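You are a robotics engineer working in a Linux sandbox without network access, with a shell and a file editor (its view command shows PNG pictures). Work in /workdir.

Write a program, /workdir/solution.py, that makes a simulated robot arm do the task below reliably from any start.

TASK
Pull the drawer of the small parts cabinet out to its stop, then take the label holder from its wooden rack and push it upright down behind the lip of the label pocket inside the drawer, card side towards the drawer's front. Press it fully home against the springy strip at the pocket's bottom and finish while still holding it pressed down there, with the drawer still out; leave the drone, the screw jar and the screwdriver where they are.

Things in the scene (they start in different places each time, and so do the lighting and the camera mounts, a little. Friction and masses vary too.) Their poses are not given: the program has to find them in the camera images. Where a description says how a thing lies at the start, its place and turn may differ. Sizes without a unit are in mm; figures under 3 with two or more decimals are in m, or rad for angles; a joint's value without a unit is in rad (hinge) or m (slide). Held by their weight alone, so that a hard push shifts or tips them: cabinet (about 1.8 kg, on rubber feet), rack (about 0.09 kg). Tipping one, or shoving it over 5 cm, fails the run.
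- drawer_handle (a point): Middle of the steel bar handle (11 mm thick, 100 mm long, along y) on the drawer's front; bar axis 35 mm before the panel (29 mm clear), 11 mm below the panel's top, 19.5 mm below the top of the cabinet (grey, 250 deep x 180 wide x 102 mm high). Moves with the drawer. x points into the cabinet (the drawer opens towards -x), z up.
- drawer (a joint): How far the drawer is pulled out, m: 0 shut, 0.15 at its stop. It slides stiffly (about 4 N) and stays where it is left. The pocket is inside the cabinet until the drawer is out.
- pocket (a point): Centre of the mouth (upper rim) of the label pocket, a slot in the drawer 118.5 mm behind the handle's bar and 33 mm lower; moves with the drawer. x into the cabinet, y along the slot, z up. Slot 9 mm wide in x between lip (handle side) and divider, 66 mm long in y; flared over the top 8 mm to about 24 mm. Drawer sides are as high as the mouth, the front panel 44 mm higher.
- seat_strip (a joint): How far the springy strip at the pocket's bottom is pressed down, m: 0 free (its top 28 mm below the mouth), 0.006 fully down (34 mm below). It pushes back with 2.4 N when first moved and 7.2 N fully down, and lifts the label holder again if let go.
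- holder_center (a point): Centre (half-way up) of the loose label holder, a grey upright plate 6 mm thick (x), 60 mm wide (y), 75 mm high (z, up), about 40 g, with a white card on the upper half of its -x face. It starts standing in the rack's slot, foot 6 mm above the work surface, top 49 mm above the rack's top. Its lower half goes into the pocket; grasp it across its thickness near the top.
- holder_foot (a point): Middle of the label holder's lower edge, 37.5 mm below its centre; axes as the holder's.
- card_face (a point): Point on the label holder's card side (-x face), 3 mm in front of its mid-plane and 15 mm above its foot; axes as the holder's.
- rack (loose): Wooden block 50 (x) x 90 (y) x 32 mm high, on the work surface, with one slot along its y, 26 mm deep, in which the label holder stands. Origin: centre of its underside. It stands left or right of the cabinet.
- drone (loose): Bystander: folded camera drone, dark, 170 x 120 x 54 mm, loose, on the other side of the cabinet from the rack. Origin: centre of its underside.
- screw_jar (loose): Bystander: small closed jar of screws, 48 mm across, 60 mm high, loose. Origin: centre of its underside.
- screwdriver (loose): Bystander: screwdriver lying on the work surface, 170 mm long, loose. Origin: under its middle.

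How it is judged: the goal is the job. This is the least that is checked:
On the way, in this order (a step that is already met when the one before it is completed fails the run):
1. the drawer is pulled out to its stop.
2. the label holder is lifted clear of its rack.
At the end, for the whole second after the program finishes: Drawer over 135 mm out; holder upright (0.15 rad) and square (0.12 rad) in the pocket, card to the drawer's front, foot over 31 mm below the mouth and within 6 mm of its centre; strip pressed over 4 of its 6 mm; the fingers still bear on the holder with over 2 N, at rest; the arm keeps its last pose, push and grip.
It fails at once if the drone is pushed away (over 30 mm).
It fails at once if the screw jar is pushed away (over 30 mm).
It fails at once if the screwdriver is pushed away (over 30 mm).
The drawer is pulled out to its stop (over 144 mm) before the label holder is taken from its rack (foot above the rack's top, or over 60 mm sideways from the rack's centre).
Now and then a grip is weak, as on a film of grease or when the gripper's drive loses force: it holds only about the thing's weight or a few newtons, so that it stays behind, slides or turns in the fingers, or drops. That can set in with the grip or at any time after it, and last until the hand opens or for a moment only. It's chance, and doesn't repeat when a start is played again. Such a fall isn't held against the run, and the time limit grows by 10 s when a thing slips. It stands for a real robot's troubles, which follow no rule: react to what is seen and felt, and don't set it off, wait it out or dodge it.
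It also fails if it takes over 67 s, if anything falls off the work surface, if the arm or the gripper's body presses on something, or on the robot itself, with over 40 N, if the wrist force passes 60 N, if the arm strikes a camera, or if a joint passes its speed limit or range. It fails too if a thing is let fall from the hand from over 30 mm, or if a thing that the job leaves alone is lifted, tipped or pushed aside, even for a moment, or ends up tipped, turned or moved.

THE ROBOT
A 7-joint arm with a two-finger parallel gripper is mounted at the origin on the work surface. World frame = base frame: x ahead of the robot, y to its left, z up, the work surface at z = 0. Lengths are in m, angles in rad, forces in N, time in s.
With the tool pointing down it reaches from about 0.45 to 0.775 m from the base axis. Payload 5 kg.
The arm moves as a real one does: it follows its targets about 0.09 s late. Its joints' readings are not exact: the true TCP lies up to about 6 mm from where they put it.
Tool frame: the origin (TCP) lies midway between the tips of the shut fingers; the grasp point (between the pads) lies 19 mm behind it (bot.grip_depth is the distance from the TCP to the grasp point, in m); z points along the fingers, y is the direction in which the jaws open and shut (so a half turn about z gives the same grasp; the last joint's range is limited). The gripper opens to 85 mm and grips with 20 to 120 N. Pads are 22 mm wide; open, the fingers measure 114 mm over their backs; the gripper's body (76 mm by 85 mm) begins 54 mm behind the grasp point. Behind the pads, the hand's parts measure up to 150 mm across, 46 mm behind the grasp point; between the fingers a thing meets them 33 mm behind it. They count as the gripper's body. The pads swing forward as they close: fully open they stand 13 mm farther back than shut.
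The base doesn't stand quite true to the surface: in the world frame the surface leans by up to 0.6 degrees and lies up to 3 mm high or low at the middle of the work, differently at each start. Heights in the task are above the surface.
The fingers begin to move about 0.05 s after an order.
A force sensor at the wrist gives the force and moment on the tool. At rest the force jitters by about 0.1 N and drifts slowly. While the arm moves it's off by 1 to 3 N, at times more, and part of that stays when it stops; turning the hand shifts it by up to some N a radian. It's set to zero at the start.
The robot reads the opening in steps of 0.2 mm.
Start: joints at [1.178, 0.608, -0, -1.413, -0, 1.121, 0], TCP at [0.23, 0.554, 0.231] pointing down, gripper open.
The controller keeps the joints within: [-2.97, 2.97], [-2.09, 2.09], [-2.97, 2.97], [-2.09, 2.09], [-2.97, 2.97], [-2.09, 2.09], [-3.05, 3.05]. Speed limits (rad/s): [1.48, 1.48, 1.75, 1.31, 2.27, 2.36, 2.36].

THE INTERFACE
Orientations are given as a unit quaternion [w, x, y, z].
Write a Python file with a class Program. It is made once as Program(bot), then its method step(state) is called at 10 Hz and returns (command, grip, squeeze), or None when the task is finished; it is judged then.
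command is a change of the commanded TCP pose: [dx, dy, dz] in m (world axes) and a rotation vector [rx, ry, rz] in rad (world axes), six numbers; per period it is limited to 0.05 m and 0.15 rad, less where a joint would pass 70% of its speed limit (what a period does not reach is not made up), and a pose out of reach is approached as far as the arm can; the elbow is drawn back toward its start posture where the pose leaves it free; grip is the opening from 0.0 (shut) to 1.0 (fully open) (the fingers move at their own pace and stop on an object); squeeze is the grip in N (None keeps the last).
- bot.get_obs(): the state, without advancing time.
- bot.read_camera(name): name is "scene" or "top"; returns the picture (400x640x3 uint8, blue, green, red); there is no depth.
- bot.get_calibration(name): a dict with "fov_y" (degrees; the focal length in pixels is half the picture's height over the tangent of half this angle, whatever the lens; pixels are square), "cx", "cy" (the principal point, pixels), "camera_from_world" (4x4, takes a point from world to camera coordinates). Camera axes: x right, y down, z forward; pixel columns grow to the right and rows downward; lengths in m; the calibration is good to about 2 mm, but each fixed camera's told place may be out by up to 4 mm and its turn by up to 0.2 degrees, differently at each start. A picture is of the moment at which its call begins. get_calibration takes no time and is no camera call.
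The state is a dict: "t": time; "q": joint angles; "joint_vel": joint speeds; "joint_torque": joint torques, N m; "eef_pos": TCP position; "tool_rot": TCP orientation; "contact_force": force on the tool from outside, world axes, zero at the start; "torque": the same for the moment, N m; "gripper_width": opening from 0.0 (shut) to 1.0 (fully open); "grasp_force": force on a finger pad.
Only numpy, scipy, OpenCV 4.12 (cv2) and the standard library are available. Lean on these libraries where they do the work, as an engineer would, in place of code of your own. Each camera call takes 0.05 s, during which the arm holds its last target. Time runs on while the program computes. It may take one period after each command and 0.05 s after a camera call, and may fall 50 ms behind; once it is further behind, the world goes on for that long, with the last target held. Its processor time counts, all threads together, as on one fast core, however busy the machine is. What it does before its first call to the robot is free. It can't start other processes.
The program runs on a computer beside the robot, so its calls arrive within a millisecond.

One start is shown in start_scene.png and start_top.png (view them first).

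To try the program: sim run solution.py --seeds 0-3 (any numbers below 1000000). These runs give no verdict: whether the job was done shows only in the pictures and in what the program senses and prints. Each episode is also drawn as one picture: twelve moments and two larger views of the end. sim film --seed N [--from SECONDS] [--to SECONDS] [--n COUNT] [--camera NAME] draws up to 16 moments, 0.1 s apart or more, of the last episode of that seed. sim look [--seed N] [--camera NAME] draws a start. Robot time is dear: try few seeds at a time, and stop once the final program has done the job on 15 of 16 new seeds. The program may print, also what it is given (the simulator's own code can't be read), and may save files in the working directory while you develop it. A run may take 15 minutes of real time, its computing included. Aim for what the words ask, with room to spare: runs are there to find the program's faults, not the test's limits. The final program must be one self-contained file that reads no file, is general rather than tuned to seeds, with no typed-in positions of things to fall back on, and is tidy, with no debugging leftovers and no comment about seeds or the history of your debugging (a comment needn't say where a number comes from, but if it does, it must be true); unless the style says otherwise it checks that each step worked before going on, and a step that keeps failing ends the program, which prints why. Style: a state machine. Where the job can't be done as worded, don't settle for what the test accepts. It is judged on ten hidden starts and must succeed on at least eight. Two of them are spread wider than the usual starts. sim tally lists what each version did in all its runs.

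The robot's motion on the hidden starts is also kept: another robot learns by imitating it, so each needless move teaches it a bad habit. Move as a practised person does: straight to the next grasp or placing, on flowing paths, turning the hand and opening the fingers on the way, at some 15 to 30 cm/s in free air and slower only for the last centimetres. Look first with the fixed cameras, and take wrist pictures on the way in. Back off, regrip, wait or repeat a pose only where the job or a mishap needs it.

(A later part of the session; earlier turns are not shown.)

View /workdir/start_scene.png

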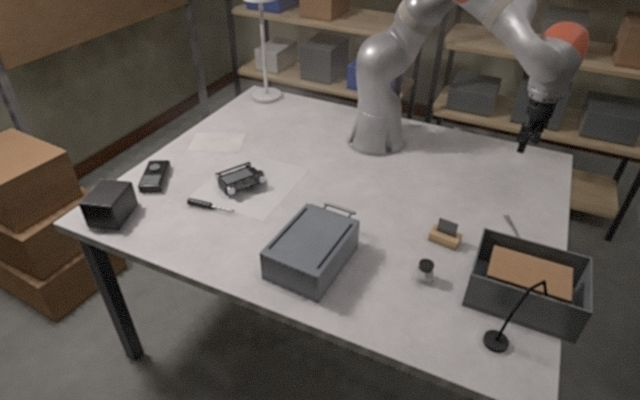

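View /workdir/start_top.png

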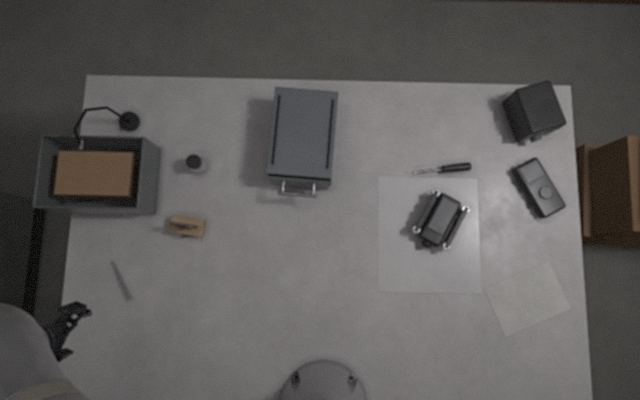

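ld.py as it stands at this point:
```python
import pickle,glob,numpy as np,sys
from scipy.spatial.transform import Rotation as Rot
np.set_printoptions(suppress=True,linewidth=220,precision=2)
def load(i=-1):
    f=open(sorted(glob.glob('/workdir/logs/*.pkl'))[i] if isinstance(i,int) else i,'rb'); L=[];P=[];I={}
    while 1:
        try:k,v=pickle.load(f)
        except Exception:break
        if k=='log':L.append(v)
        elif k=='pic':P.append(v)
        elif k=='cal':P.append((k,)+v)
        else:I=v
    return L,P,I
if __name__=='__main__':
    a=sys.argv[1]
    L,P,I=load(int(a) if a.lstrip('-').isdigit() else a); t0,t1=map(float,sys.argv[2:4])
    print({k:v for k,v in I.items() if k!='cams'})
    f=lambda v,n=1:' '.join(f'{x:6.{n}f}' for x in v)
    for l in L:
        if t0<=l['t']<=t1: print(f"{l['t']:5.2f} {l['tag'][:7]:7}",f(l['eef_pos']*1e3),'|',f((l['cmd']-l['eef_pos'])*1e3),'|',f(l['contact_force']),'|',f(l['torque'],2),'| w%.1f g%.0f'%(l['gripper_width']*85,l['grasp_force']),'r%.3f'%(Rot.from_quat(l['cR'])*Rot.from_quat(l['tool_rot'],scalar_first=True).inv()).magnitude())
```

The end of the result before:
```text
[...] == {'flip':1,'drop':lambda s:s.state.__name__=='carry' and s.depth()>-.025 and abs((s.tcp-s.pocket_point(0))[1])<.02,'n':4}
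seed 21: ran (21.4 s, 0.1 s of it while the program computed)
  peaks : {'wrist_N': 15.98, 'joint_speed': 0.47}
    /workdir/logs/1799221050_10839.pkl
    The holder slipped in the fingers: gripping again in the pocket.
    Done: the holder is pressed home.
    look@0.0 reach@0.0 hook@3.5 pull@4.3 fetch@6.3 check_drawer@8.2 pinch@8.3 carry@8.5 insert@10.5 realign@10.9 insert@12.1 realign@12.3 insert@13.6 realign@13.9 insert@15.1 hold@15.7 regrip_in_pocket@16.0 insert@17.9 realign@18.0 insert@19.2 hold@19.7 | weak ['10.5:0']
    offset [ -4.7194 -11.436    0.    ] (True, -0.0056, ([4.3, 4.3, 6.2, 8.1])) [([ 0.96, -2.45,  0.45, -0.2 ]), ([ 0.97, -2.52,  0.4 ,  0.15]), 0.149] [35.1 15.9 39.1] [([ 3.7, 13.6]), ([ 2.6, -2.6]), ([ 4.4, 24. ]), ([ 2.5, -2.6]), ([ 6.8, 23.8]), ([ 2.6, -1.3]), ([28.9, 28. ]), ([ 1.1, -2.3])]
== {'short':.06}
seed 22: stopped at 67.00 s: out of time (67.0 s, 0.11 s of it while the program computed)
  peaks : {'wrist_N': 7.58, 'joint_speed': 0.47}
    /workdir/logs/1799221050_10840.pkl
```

```bash
cd /workdir; python3 ld.py logs/1799221050_10834.pkl 2.7 4.4 | cut -c1-150; python3 ld.py logs/1799221050_10841.pkl 12.3 17.2 | cut -c1-150;python3 ld.py logs/1799221050_10839.pkl 10.1 20.2 | cut -c1-150; python3 show2.py 2>/dev/null; cat > fin.py <<'EOF'
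from ld import *
import cv2, solution as S
T=[]
for fn in sys.argv[1:]:
    L,P,I=load(fn)
    class B:
        def get_calibration(s,n): return [p[2] for p in P if p[0]=='cal' and p[1]==n][0]
    c=S.Camera(B(),'scene'); n,st,im=[p for p in P if p[0]=='scene'][-1]
    c0=c.project(st['eef_pos']).astype(int)-[30,30]
    T.append(np.clip(cv2.resize(im[c0[1]:c0[1]+60,c0[0]:c0[0]+60],None,fx=6,fy=6,interpolation=cv2.INTER_CUBIC)*1.7,0,255).astype(np.uint8))
while len(T)%4:T.append(T[0]*0)
cv2.imwrite('z.png',np.vstack([np.hstack(T[i:i+4]) for i in range(0,len(T),4)]))
EOF
python3 fin.py logs/1799221050_108{34,41,39}.pkl
```

View /workdir/z.png

```text
{'offset': array([-0., -0.,  0.]), 'lid': array([0.68, 0.05, 0.1 ]), 'yaw': np.float64(0.005250322005814313), 'travel': np.float64(0.14268567881139577
 2.71 reach    511.6   55.6  123.0 |    1.2   -2.1  -11.7 |    0.7   -0.2   -0.0 |  -0.05  -0.04   0.01 | w35.9 g0 r0.001
 2.81 hook     512.7   53.5  110.0 |    0.4   -0.3   -6.9 |   -0.1    0.2   -0.3 |  -0.02  -0.01   0.00 | w35.9 g0 r0.001
 2.91 hook     512.9   53.2  102.4 |    0.1    0.0   -3.8 |   -0.3    0.2    0.2 |  -0.01  -0.01   0.01 | w35.9 g0 r0.000
 3.01 hook     513.0   53.2   97.5 |    0.0    0.0   -3.5 |   -0.4   -0.1    0.3 |  -0.00   0.00   0.00 | w35.9 g0 r0.000
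 3.11 hook     512.9   53.2   93.0 |    0.1    0.0   -3.4 |   -1.3    0.4    1.8 |   0.01   0.30  -0.01 | w35.9 g1 r0.000
 3.21 hook     513.2   53.2   88.8 |   -0.2   -0.0   -3.7 |   -5.2   -0.9   53.6 |  -0.24  -0.49  -0.05 | w36.1 g27 r0.000
 3.31 hook     514.6   53.2   89.3 |   -1.4   -0.0    3.5 |    5.8   -0.9   15.2 |  -0.19  -1.52  -0.02 | w36.1 g8 r0.004
 3.41 hook     512.4   53.2   92.3 |   -2.1   -0.0    0.5 |    0.2    0.0    1.3 |  -0.01  -0.03   0.00 | w35.9 g0 r0.000
 3.51 hook     510.2   53.2   92.8 |   -1.1   -0.0    0.0 |   -0.6    0.2    0.2 |   0.01   0.02   0.00 | w35.9 g0 r0.000
 3.61 hook     509.3   53.2   91.4 |   -0.2   -0.0   -3.1 |   -0.2   -0.4    0.8 |   0.01   0.01  -0.01 | w35.9 g0 r0.000
 3.71 hook     509.1   53.2   87.3 |   -0.0   -0.0   -3.5 |   -1.8   -0.1    4.6 |   0.00   0.24   0.01 | w35.9 g2 r0.000
 3.81 hook     508.9   53.2   82.9 |    0.1   -0.0   -3.5 |   -3.9   -0.2    3.9 |  -0.01   0.56   0.00 | w35.9 g2 r0.000
 3.91 hook     508.6   53.2   78.3 |   -0.6   -0.0   -3.5 |   -0.2   -0.3    0.4 |  -0.00  -0.00  -0.01 | w35.9 g0 r0.000
 4.01 pull     508.1   53.1   74.0 |   -0.1    0.0   -2.9 |   -0.2    0.4   -0.0 |  -0.00   0.01  -0.00 | w35.9 g0 r0.000
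 4.11 pull     506.4   53.1   71.3 |   -3.2   -0.0   -0.4 |    0.6    0.2   -0.3 |  -0.00  -0.03  -0.01 | w35.9 g0 r0.000
 4.21 pull     502.0   53.1   70.9 |   -3.7   -0.1   -0.1 |    0.4   -0.3   -0.2 |  -0.00  -0.01  -0.01 | w35.9 g0 r0.000
 4.31 pull     496.0   53.1   70.8 |   -6.3   -0.0   -0.2 |    0.2    0.2    0.0 |   0.01  -0.03  -0.01 | w35.9 g0 r0.000
{'offset': array([0., 0., 0.]), 'lid': array([0.72, 0.05, 0.1 ]), 'yaw': np.float64(-0.15451744095841707), 'travel': np.float64(0.15), 'rack': array([
12.30 realign  519.6   75.1   89.2 |   -1.2    0.1   -0.1 |    2.9   -0.8    1.3 |  -0.10  -0.70  -0.02 | w5.5 g40 r0.000
12.40 realign  520.6   74.9   89.2 |    3.8   -0.6   -0.1 |   -1.3    0.6   -0.6 |   0.03   0.06   0.01 | w5.5 g40 r0.000
12.50 insert   524.0   74.3   89.1 |    0.5   -0.1   -0.0 |    0.4   -0.3   -0.5 |  -0.02  -0.06   0.01 | w5.5 g40 r0.000
12.60 insert   524.4   74.2   88.4 |   -0.0   -0.0   -1.4 |   -0.3    0.1   -0.3 |   0.01  -0.01  -0.01 | w5.5 g40 r0.000
12.70 insert   524.4   74.2   86.6 |   -0.0   -0.0   -1.5 |    0.1   -0.1   -0.6 |  -0.01  -0.02  -0.01 | w5.5 g40 r0.000
12.80 insert   524.5   74.3   84.3 |   -0.1   -0.0   -2.2 |   -0.0   -0.4   -0.0 |   0.01   0.00   0.01 | w5.9 g6 r0.000
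12.90 realign  524.6   74.4   81.7 |   -0.2   -0.1   -2.6 |   -3.8    0.7   22.4 |  -0.30   1.28  -0.16 | w5.5 g49 r0.000
13.00 realign  524.4   74.3   81.1 |    0.0   -0.1    3.0 |    1.1    0.2    5.7 |  -0.06  -0.32   0.05 | w5.5 g46 r0.000
13.10 realign  524.8   75.5   83.9 |    0.3    2.7    0.3 |   -0.4   -0.5    0.1 |  -0.04   0.00   0.03 | w5.5 g45 r0.000
13.20 realign  525.0   77.9   84.2 |    0.0    0.3    0.0 |    0.3    0.3   -0.4 |   0.04   0.01   0.00 | w5.5 g45 r0.000
13.30 realign  525.0   78.2   84.2 |    0.0   -0.0    0.0 |   -0.1   -0.5   -0.4 |  -0.00  -0.01   0.01 | w5.5 g45 r0.000
13.40 realign  525.4   78.1   84.2 |    0.8   -0.1    0.0 |   -0.3   -0.3   -0.4 |   0.01   0.00   0.01 | w5.5 g45 r0.000
13.50 realign  526.5   78.0   84.2 |    0.9   -0.1    0.0 |   -0.2   -0.1   -0.1 |  -0.00   0.01   0.02 | w5.5 g45 r0.000
13.60 realign  527.6   77.8   84.2 |    1.0   -0.1    0.0 |   -2.7    0.0    0.9 |   0.14   0.72  -0.00 | w5.5 g45 r0.000
13.70 realign  527.1   77.9   84.1 |   -2.1    0.3    0.1 |    0.1   -0.6   -0.5 |   0.00  -0.04  -0.00 | w5.5 g45 r0.000
13.80 realign  524.9   78.2   84.2 |   -1.1    0.2    0.0 |   -0.0   -0.2   -0.2 |  -0.01  -0.01   0.00 | w5.5 g45 r0.000
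13.90 realign  523.9   78.4   84.3 |   -1.3    0.2   -0.1 |    4.3   -0.8   -1.4 |  -0.17  -1.06  -0.04 | w5.5 g45 r0.001
14.00 realign  524.0   78.3   84.3 |    1.8   -0.3   -0.1 |   -0.5   -0.3   -0.5 |   0.01   0.05   0.02 | w5.5 g45 r0.000
14.10 insert   525.5   78.1   84.2 |    0.2   -0.0   -0.0 |    0.3   -0.8   -0.5 |  -0.01  -0.00   0.02 | w5.5 g45 r0.000
14.20 insert   525.8   78.1   83.2 |   -0.0   -0.0   -2.0 |    0.3   -1.0    0.1 |  -0.01  -0.01   0.03 | w5.5 g45 r0.000
14.30 realign  526.0   78.3   80.9 |   -0.2   -0.2   -2.7 |   -4.0    1.9   20.2 |  -0.22   1.20  -0.15 | w5.5 g48 r0.000
14.40 realign  525.7   78.2   80.3 |    0.1   -0.1    3.1 |    0.2    0.5    5.5 |   0.02  -0.14   0.05 | w5.5 g46 r0.000
14.50 realign  526.2   79.3   83.1 |    0.2    2.7    0.3 |   -0.5   -0.7   -0.0 |  -0.06  -0.01   0.01 | w5.5 g45 r0.001
14.60 realign  526.4   81.7   83.4 |    0.0    0.3    0.0 |    0.1    0.5   -0.3 |   0.03  -0.01   0.00 | w5.5 g45 r0.000
14.70 realign  526.4   82.0   83.3 |    0.0    0.0    0.0 |   -0.3   -0.1   -0.5 |   0.01  -0.00  -0.00 | w5.5 g45 r0.000
14.80 realign  526.8   81.9   83.3 |    0.8   -0.1    0.0 |   -0.6    0.0   -0.4 |   0.00  -0.01  -0.00 | w5.5 g45 r0.000
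14.90 realign  527.8   81.8   83.4 |    0.9   -0.1    0.0 |   -0.3   -0.6   -0.5 |   0.02  -0.02   0.01 | w5.5 g45 r0.000
15.00 realign  528.7   81.7   83.3 |    1.3   -0.2    0.1 |   -4.5    0.6    1.0 |   0.17   1.03  -0.06 | w5.5 g45 r0.001
15.10 realign  528.4   81.7   83.2 |   -2.0    0.3    0.1 |    0.3   -0.6    0.0 |  -0.02  -0.03   0.02 | w5.5 g45 r0.000
15.20 realign  526.3   82.1   83.3 |   -1.1    0.2    0.0 |   -0.2   -0.5   -0.4 |  -0.00   0.00  -0.00 | w5.5 g45 r0.000
15.30 realign  525.3   82.2   83.4 |   -1.3    0.2   -0.1 |    4.2   -1.0   -1.4 |  -0.17  -1.04  -0.06 | w5.5 g45 r0.001
15.40 realign  525.3   82.2   83.4 |    1.7   -0.2   -0.1 |   -0.5   -0.7   -0.6 |   0.02   0.04   0.01 | w5.5 g45 r0.000
15.50 insert   526.8   82.0   83.4 |    0.2   -0.0   -0.0 |   -0.0   -0.5   -0.5 |  -0.00  -0.02  -0.02 | w5.5 g45 r0.000
15.60 insert   527.0   81.9   82.4 |   -0.0   -0.0   -2.1 |    0.0   -0.1    0.9 |  -0.02   0.01   0.00 | w5.5 g45 r0.000
15.70 insert   527.1   82.1   79.7 |   -0.1   -0.1   -2.3 |    0.5    1.9    0.3 |   0.44  -0.07   0.00 | w5.5 g45 r0.000
15.80 insert   527.0   82.3   76.7 |    0.0    0.2   -2.3 |    0.4    0.5    0.1 |   0.26  -0.04   0.02 | w5.5 g45 r0.000
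15.90 insert   527.1   82.4   73.7 |    0.0   -0.0   -2.3 |   -0.2   -0.1   -0.2 |   0.03  -0.01  -0.01 | w5.5 g45 r0.000
16.00 insert   527.1   82.4   70.7 |    0.0   -0.0   -2.3 |    0.4   -0.1    0.2 |   0.05  -0.00   0.02 | w5.5 g45 r0.000
16.10 insert   527.1   82.4   67.7 |    0.0    0.0   -2.3 |    0.1    0.0   -0.5 |   0.02   0.00   0.01 | w5.5 g45 r0.000
16.20 insert   527.1   82.4   64.7 |   -0.1    0.0   -2.4 |    0.0   -0.4    3.5 |  -0.02   0.08   0.00 | w5.5 g46 r0.000
16.30 insert   527.2   82.4   62.4 |   -0.1    0.0   -1.1 |   -0.0   -0.8    5.1 |  -0.01   0.07   0.01 | w5.5 g46 r0.000
16.40 insert   527.2   82.4   61.3 |   -0.1    0.0   -0.9 |   -1.1   -1.0    6.1 |  -0.04   0.13   0.03 | w5.5 g46 r0.000
16.50 hold     527.2   82.4   60.5 |   -0.1    0.0   -0.5 |   -1.0   -1.2    8.5 |  -0.08   0.18   0.03 | w5.5 g47 r0.000
16.60 hold     527.2   82.4   60.3 |   -0.2    0.0   -0.3 |   -1.3   -1.6   10.4 |  -0.08   0.31   0.04 | w5.5 g47 r0.000
16.70 hold     527.3   82.4   60.3 |   -0.2    0.0   -0.3 |   -1.5   -1.6   10.5 |  -0.08   0.34   0.03 | w5.5 g47 r0.000
16.80 regrip_  527.3   82.4   60.3 |   -0.2    0.0   -0.3 |   -1.5   -1.6   10.4 |  -0.08   0.33   0.02 | w5.5 g47 r0.000
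16.90 regrip_  527.2   82.4   60.9 |   -0.1    0.0    1.2 |   -1.0   -1.3    5.7 |  -0.08   0.14   0.04 | w5.5 g47 r0.000
17.00 regrip_  527.2   82.4   62.7 |   -0.1    0.0    1.4 |   -1.1   -0.7    5.2 |  -0.07   0.16  -0.00 | w5.5 g46 r0.000
17.10 regrip_  527.1   82.4   64.6 |   -0.1    0.0    1.4 |   -0.3   -0.8    3.9 |  -0.05   0.12   0.02 | w5.5 g46 r0.000
17.20 regrip_  527.1   82.4   66.6 |   -0.0    0.0    1.5 |   -0.5   -0.3    2.3 |  -0.05   0.09   0.01 | w5.5 g46 r0.000
{'offset': array([-0.  , -0.01,  0.  ]), 'lid': array([0.7 , 0.05, 0.1 ]), 'yaw': np.float64(-0.14651323653202764), 'travel': np.float64(0.14947834793
10.10 carry    504.4   94.1  162.2 |    3.1  -15.0  -12.2 |    1.1   -1.1    2.2 |  -0.07  -0.04  -0.00 | w5.3 g40 r0.014
10.20 carry    507.8   79.2  145.3 |    0.8   -4.5  -14.9 |    0.9   -3.4    0.5 |  -0.11  -0.01  -0.01 | w5.3 g40 r0.001
10.30 carry    508.5   75.0  127.7 |    0.1   -0.4  -10.9 |    0.6   -0.4   -1.3 |  -0.03  -0.01  -0.00 | w5.3 g40 r0.001
10.40 carry    508.5   74.5  115.6 |    0.1    0.0   -6.1 |    0.1    0.1   -0.9 |   0.00   0.00  -0.01 | w5.3 g40 r0.001
10.50 insert   508.6   74.5  108.5 |    0.1    0.0   -4.2 |   -0.2   -0.9   -0.7 |   0.01   0.01  -0.01 | w8.4 g0 r0.000
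10.60 insert   508.6   74.6  103.7 |    0.1    0.0   -2.5 |    0.2    0.1   -0.3 |  -0.01  -0.01   0.00 | w8.6 g0 r0.000
10.70 insert   508.6   74.6  100.6 |    0.0    0.0   -2.3 |    0.2   -0.2    0.7 |   0.00   0.00  -0.01 | w8.6 g0 r0.000
10.80 insert   508.6   74.6   97.6 |   -0.0    0.0   -2.3 |   -0.3    0.0    1.0 |   0.01  -0.03  -0.00 | w8.6 g0 r0.000
10.90 realign  508.7   74.6   94.6 |   -0.0    0.0   -2.3 |   -0.6   -2.9    9.3 |  -0.54   0.15   0.01 | w4.3 g41 r0.000
11.00 realign  508.7   74.3   94.3 |   -0.1    0.2    2.8 |   -0.7   -1.3    3.2 |  -0.13  -0.00   0.00 | w4.3 g40 r0.000
11.10 realign  508.7   74.6   96.7 |   -0.1    0.0    0.4 |   -0.2   -0.1    0.2 |  -0.00  -0.01  -0.00 | w4.3 g40 r0.000
11.20 realign  508.7   74.6   97.1 |   -0.0   -0.0    0.0 |   -0.2   -0.1   -0.4 |  -0.02  -0.00   0.00 | w4.3 g40 r0.000
11.30 realign  509.0   74.5   97.1 |    0.8   -0.1    0.0 |    0.1    0.1   -0.6 |  -0.01   0.00  -0.01 | w4.3 g40 r0.000
11.40 realign  510.1   74.4   97.1 |    0.9   -0.1    0.0 |   -0.0    0.2   -0.4 |  -0.04  -0.00   0.01 | w4.3 g40 r0.000
11.50 realign  511.2   74.2   97.1 |    1.0   -0.1    0.0 |   -1.6    0.3   -0.1 |   0.09   0.39  -0.01 | w4.3 g40 r0.000
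11.60 realign  510.8   74.2   97.0 |   -2.1    0.4    0.1 |   -0.5    0.5    0.0 |   0.02   0.14  -0.01 | w4.3 g40 r0.000
11.70 realign  508.5   74.6   97.1 |   -1.1    0.2    0.0 |    0.0   -0.1   -0.6 |   0.01   0.01  -0.03 | w4.3 g40 r0.000
11.80 realign  507.2   74.8   97.1 |   -0.9    0.1    0.0 |    0.5   -0.5   -0.1 |  -0.01  -0.08  -0.03 | w4.3 g40 r0.000
11.90 realign  506.1   75.0   97.1 |   -1.0    0.1   -0.0 |    1.1   -0.6   -0.2 |  -0.08  -0.37  -0.03 | w4.3 g40 r0.000
12.00 realign  506.4   74.9   97.1 |    2.2   -0.3   -0.0 |    0.0   -0.2   -0.5 |  -0.03  -0.14  -0.02 | w4.3 g40 r0.000
12.10 insert   508.4   74.6   97.1 |    0.3   -0.0   -0.0 |    0.6   -0.1   -0.2 |  -0.01  -0.03  -0.01 | w4.3 g40 r0.000
12.20 insert   508.7   74.6   96.1 |   -0.0    0.0   -2.0 |   -0.2    0.3   -0.2 |  -0.01   0.00   0.01 | w4.3 g40 r0.000
12.30 realign  508.8   74.4   93.9 |   -0.2    0.2   -1.8 |   -0.7   -6.0   16.3 |  -1.14   0.20  -0.00 | w4.3 g42 r0.000
12.40 realign  508.7   74.3   93.9 |   -0.1    0.2    2.5 |   -0.4   -3.1    7.5 |  -0.63   0.07  -0.00 | w4.3 g41 r0.000
12.50 realign  508.5   73.4   96.1 |   -0.5   -2.7    0.3 |   -0.0    0.4    0.3 |   0.04  -0.01   0.00 | w4.3 g40 r0.000
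12.60 realign  508.1   70.9   96.4 |   -0.1   -0.3    0.0 |    0.1   -0.7   -0.4 |  -0.03   0.02  -0.00 | w4.3 g40 r0.000
12.70 realign  508.0   70.6   96.4 |    0.0    0.0    0.0 |   -0.2   -0.2   -0.4 |  -0.02  -0.01   0.01 | w4.3 g40 r0.000
12.80 realign  508.4   70.6   96.4 |    0.8   -0.1    0.0 |   -0.3    0.3   -0.4 |  -0.00   0.01   0.01 | w4.3 g40 r0.000
12.90 realign  509.5   70.4   96.4 |    0.9   -0.1    0.0 |   -0.2   -0.2   -0.7 |  -0.01   0.02   0.01 | w4.3 g40 r0.000
13.00 realign  510.6   70.2   96.4 |    1.0   -0.1    0.0 |   -1.8    0.2    0.4 |   0.07   0.39  -0.02 | w4.3 g40 r0.000
13.10 realign  510.2   70.3   96.3 |   -2.1    0.4    0.1 |   -0.3   -0.1   -0.8 |   0.02   0.16  -0.04 | w4.3 g40 r0.000
13.20 realign  507.9   70.6   96.4 |   -1.1    0.2    0.0 |   -0.1   -0.3   -0.3 |   0.02   0.02  -0.01 | w4.3 g40 r0.000
13.30 realign  506.6   70.8   96.4 |   -0.9    0.1    0.0 |    0.1   -0.0   -0.2 |  -0.04  -0.10  -0.01 | w4.3 g40 r0.000
13.40 realign  505.5   71.0   96.4 |   -1.0    0.2   -0.0 |    1.9   -0.0   -0.2 |  -0.08  -0.38  -0.03 | w4.3 g40 r0.000
13.50 realign  505.8   71.0   96.4 |    2.2   -0.3   -0.0 |    0.4   -0.4   -0.9 |  -0.05  -0.16  -0.02 | w4.3 g40 r0.000
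13.60 insert   507.8   70.7   96.4 |    0.3   -0.0   -0.0 |    0.9   -0.5   -0.2 |   0.01  -0.01  -0.03 | w4.3 g40 r0.000
13.70 insert   508.1   70.6   95.4 |   -0.0    0.0   -2.0 |    0.2   -0.5    0.7 |   0.01  -0.00  -0.03 | w4.3 g40 r0.000
13.80 insert   508.1   70.6   93.1 |   -0.1   -0.0   -1.7 |    0.3   -0.1    3.2 |   0.07  -0.02   0.00 | w4.3 g40 r0.000
13.90 realign  508.2   70.5   91.5 |   -0.2    0.1   -1.1 |   -0.5   -4.4   12.9 |  -0.76   0.14  -0.01 | w4.3 g41 r0.000
14.00 realign  508.2   70.4   91.9 |   -0.2    0.2    2.1 |    0.1   -0.7    4.2 |  -0.02  -0.03  -0.02 | w4.3 g40 r0.000
14.10 realign  508.0   69.5   93.8 |   -0.6   -2.8    0.2 |    0.5    1.3    3.2 |   0.37  -0.05  -0.01 | w4.3 g40 r0.001
14.20 realign  507.7   67.1   94.0 |   -0.2   -0.4   -0.1 |    0.5    1.4    2.8 |   0.53  -0.09   0.01 | w4.3 g40 r0.000
14.30 realign  507.6   66.8   94.1 |   -0.1   -0.2   -0.1 |    0.2    2.1    2.8 |   0.55  -0.09   0.00 | w4.3 g40 r0.000
14.40 realign  507.9   66.8   94.1 |    0.7   -0.3   -0.1 |   -0.2    2.2    2.9 |   0.57   0.01  -0.02 | w4.3 g40 r0.000
14.50 realign  509.0   66.6   94.0 |    0.9   -0.3   -0.1 |   -0.3    1.5    2.7 |   0.39   0.16  -0.00 | w4.3 g40 r0.000
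14.60 realign  510.1   66.4   94.0 |    0.9   -0.2   -0.0 |   -1.0    1.7    2.7 |   0.42   0.32   0.00 | w4.3 g40 r0.000
14.70 realign  509.7   66.4   94.0 |   -2.2    0.2    0.0 |   -0.4    1.3    2.4 |   0.39   0.16   0.01 | w4.3 g40 r0.000
14.80 realign  507.5   66.8   94.0 |   -1.2    0.0   -0.1 |    0.2    0.9    2.8 |   0.39  -0.15  -0.02 | w4.3 g40 r0.000
14.90 realign  506.2   67.0   94.1 |   -1.1    0.0   -0.1 |    0.8    1.3    2.8 |   0.34  -0.38  -0.01 | w4.3 g40 r0.001
15.00 realign  506.4   67.0   94.1 |    1.8   -0.4   -0.1 |    0.4    1.0    2.6 |   0.33  -0.22   0.03 | w4.3 g40 r0.000
15.10 insert   508.0   66.7   94.1 |    0.1   -0.1   -0.1 |    0.1    1.2    2.4 |   0.35  -0.02   0.00 | w4.3 g40 r0.000
15.20 insert   508.2   66.7   93.7 |   -0.1   -0.1   -0.8 |   -0.4    1.3    2.8 |   0.37   0.02   0.01 | w4.3 g40 r0.000
15.30 insert   508.2   66.7   92.8 |   -0.1   -0.1   -0.9 |    0.3    1.4    3.1 |   0.38   0.01  -0.01 | w4.3 g40 r0.000
15.40 insert   508.3   66.7   91.8 |   -0.1   -0.1   -0.9 |    0.1    1.2    4.2 |   0.42   0.01  -0.02 | w4.3 g40 r0.000
15.50 insert   508.3   66.7   90.9 |   -0.1   -0.1   -0.9 |   -0.1    1.1    5.2 |   0.41   0.01  -0.01 | w4.3 g40 r0.000
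15.60 insert   508.3   66.7   89.9 |   -0.2   -0.1   -0.9 |    0.1    0.7    6.0 |   0.36   0.01   0.01 | w4.3 g40 r0.000
15.70 hold     508.3   66.6   89.2 |   -0.2   -0.0   -0.5 |   -0.2   -1.0   10.6 |  -0.00   0.08  -0.00 | w4.3 g41 r0.000
15.80 hold     508.4   66.5   89.0 |   -0.3    0.0   -0.3 |   -0.5   -1.2   11.7 |  -0.09   0.10   0.01 | w4.3 g41 r0.001
15.90 hold     508.4   66.5   89.0 |   -0.3    0.0   -0.3 |   -0.4   -1.3   11.7 |  -0.11   0.12  -0.01 | w4.3 g41 r0.001
16.00 regrip_  508.4   66.5   89.0 |   -0.3    0.0   -0.3 |   -0.5   -1.6   11.8 |  -0.10   0.11  -0.02 | w4.3 g41 r0.001
16.10 regrip_  508.3   66.6   89.5 |   -0.2   -0.0    1.1 |    0.3    0.9    6.4 |   0.35  -0.01  -0.01 | w4.3 g40 r0.000
16.20 regrip_  508.3   66.7   91.3 |   -0.2   -0.1    1.4 |    0.5    1.7    4.3 |   0.42   0.01  -0.01 | w4.3 g40 r0.000
16.30 regrip_  508.3   66.7   93.2 |   -0.1   -0.1    1.4 |    0.4    1.0    2.9 |   0.37  -0.01  -0.01 | w4.3 g40 r0.000
16.40 regrip_  508.2   66.7   95.2 |   -0.1   -0.1    1.5 |    0.4    0.9    0.2 |   0.19  -0.01  -0.01 | w4.3 g40 r0.000
16.50 regrip_  508.2   66.6   96.5 |   -0.0   -0.0    0.2 |   -0.2   -0.1    0.4 |  -0.00   0.01  -0.03 | w10.2 g0 r0.000
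16.60 regrip_  508.1   66.6   96.7 |   -0.0   -0.0    0.0 |   -0.2   -0.2   -0.0 |   0.01  -0.00   0.01 | w23.5 g0 r0.000
16.70 regrip_  508.1   66.6   96.7 |   -0.0    0.0    0.0 |   -0.0   -0.3    0.2 |   0.01  -0.01  -0.00 | w24.1 g0 r0.000
16.80 regrip_  508.1   66.6   96.7 |   -0.0   -0.0    0.1 |   -0.2   -0.2    0.1 |   0.02  -0.01  -0.00 | w24.1 g0 r0.000
16.90 regrip_  508.2   66.6   96.0 |   -0.1   -0.0   -1.7 |   -0.2   -0.3    0.1 |  -0.00  -0.02   0.02 | w24.1 g0 r0.000
17.00 regrip_  508.2   66.6   93.3 |   -0.0   -0.0   -2.7 |    0.5    0.4    0.1 |  -0.02  -0.00   0.02 | w24.1 g0 r0.000
17.10 regrip_  508.2   66.6   89.8 |   -0.0   -0.0   -2.8 |    0.3    0.1    0.1 |   0.01  -0.01   0.00 | w24.1 g0 r0.000
17.20 regrip_  508.1   66.6   86.2 |   -0.0    0.0   -2.8 |   -0.1    0.0    0.6 |   0.02  -0.01   0.00 | w24.1 g0 r0.000
17.30 regrip_  508.1   66.6   82.7 |   -0.0    0.0   -2.8 |    0.4   -0.1   -0.3 |  -0.00   0.02  -0.03 | w24.1 g0 r0.000
17.40 regrip_  508.1   66.6   79.1 |   -0.0    0.0   -2.8 |    0.0   -0.2   -0.3 |   0.00   0.00   0.00 | w24.1 g0 r0.000
17.50 regrip_  508.1   66.6   75.5 |   -0.0    0.0   -2.8 |    0.6    0.1    0.1 |   0.02  -0.00  -0.01 | w24.1 g0 r0.000
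17.60 regrip_  508.1   66.6   72.2 |    0.0    0.0   -2.0 |   -0.1   -0.3   -0.0 |   0.00  -0.01  -0.01 | w24.1 g0 r0.000
17.70 regrip_  508.1   66.6   70.5 |    0.1    0.0   -0.2 |    0.3   -0.1   -0.4 |  -0.01  -0.00  -0.00 | w24.1 g0 r0.000
17.80 regrip_  508.1   66.6   70.3 |    0.0    0.0    0.0 |    0.4    0.2    0.3 |   0.00  -0.01   0.00 | w18.2 g0 r0.000
17.90 insert   508.1   66.6   70.3 |    0.0    0.0   -0.0 |   -0.3   -0.3    0.5 |  -0.05   0.06  -0.00 | w5.1 g43 r0.000
18.00 realign  508.2   66.5   69.4 |   -0.1    0.1   -2.1 |   -1.4   -3.2   12.3 |  -0.45   0.44   0.02 | w5.1 g45 r0.000
18.10 realign  508.1   66.4   69.2 |    0.0    0.2    2.7 |   -0.5   -2.9    7.0 |  -0.48   0.08  -0.06 | w5.1 g44 r0.000
18.20 realign  508.0   65.4   71.5 |   -0.5   -2.8    0.4 |    0.0    0.5   -0.3 |   0.04  -0.02  -0.00 | w5.1 g43 r0.000
18.30 realign  507.6   62.9   71.9 |   -0.1   -0.3    0.0 |   -0.3   -0.7   -0.4 |  -0.04   0.00  -0.01 | w5.1 g43 r0.000
18.40 realign  507.5   62.6   71.9 |    0.0    0.0    0.0 |   -0.5   -0.4   -0.4 |   0.00   0.00  -0.00 | w5.1 g43 r0.000
18.50 realign  507.9   62.5   71.9 |    0.8   -0.1    0.0 |    0.1   -0.4   -0.2 |   0.01   0.04  -0.01 | w5.1 g43 r0.000
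18.60 realign  508.7   62.4   71.8 |    1.2   -0.2    0.1 |   -4.2    1.1    0.5 |   0.20   0.99  -0.01 | w5.1 g43 r0.001
18.70 realign  508.8   62.5   71.8 |   -1.2    0.1    0.1 |    0.2    0.1   -0.5 |   0.01   0.01  -0.01 | w5.1 g43 r0.001
18.80 realign  507.3   62.6   71.9 |   -1.0    0.1    0.0 |    0.1   -0.2   -0.5 |   0.02   0.01  -0.01 | w5.1 g43 r0.000
18.90 realign  506.1   62.8   71.9 |   -0.9    0.1    0.0 |    0.3   -0.6   -0.7 |  -0.02  -0.16  -0.05 | w5.1 g43 r0.000
19.00 realign  505.3   63.0   72.0 |   -1.3    0.2   -0.1 |    4.5   -1.2   -0.9 |  -0.17  -1.01  -0.11 | w5.1 g43 r0.001
19.10 realign  505.4   62.9   72.0 |    1.6   -0.2   -0.1 |    0.9   -0.7   -0.5 |  -0.10  -0.21  -0.04 | w5.1 g43 r0.001
19.20 insert   506.8   62.7   71.9 |    0.2   -0.0   -0.0 |    0.7   -0.1   -0.4 |  -0.02  -0.00  -0.01 | w5.1 g43 r0.000
19.30 insert   507.0   62.7   70.9 |   -0.0   -0.0   -2.0 |    0.0   -0.2    0.1 |  -0.01  -0.03  -0.00 | w5.1 g43 r0.000
19.40 insert   507.1   62.7   68.2 |   -0.1   -0.0   -2.3 |    0.3   -0.4    3.7 |  -0.02   0.03  -0.01 | w5.1 g44 r0.000
19.50 insert   507.0   62.7   65.9 |   -0.1    0.0   -1.0 |    0.4    0.3    2.0 |   0.02  -0.04   0.00 | w5.3 g46 r0.000
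19.60 insert   507.1   62.7   64.7 |   -0.1    0.0   -0.8 |   -0.5   -1.2    5.1 |  -0.11   0.06  -0.00 | w5.3 g46 r0.000
19.70 hold     507.1   62.6   63.9 |   -0.2    0.1   -1.0 |   -1.5   -3.8   14.4 |  -0.35   0.39   0.01 | w5.3 g47 r0.000
19.80 hold     507.1   62.5   63.3 |   -0.1    0.2   -0.4 |   -2.4   -3.8   14.9 |  -0.37   0.58   0.03 | w5.3 g47 r0.000
19.90 hold     507.1   62.5   63.2 |   -0.1    0.2   -0.3 |   -2.5   -3.8   15.5 |  -0.41   0.57   0.05 | w5.3 g47 r0.000
20.00 hold     507.1   62.5   63.2 |   -0.2    0.2   -0.3 |   -2.3   -4.1   15.5 |  -0.44   0.58   0.03 | w5.3 g47 r0.000
```

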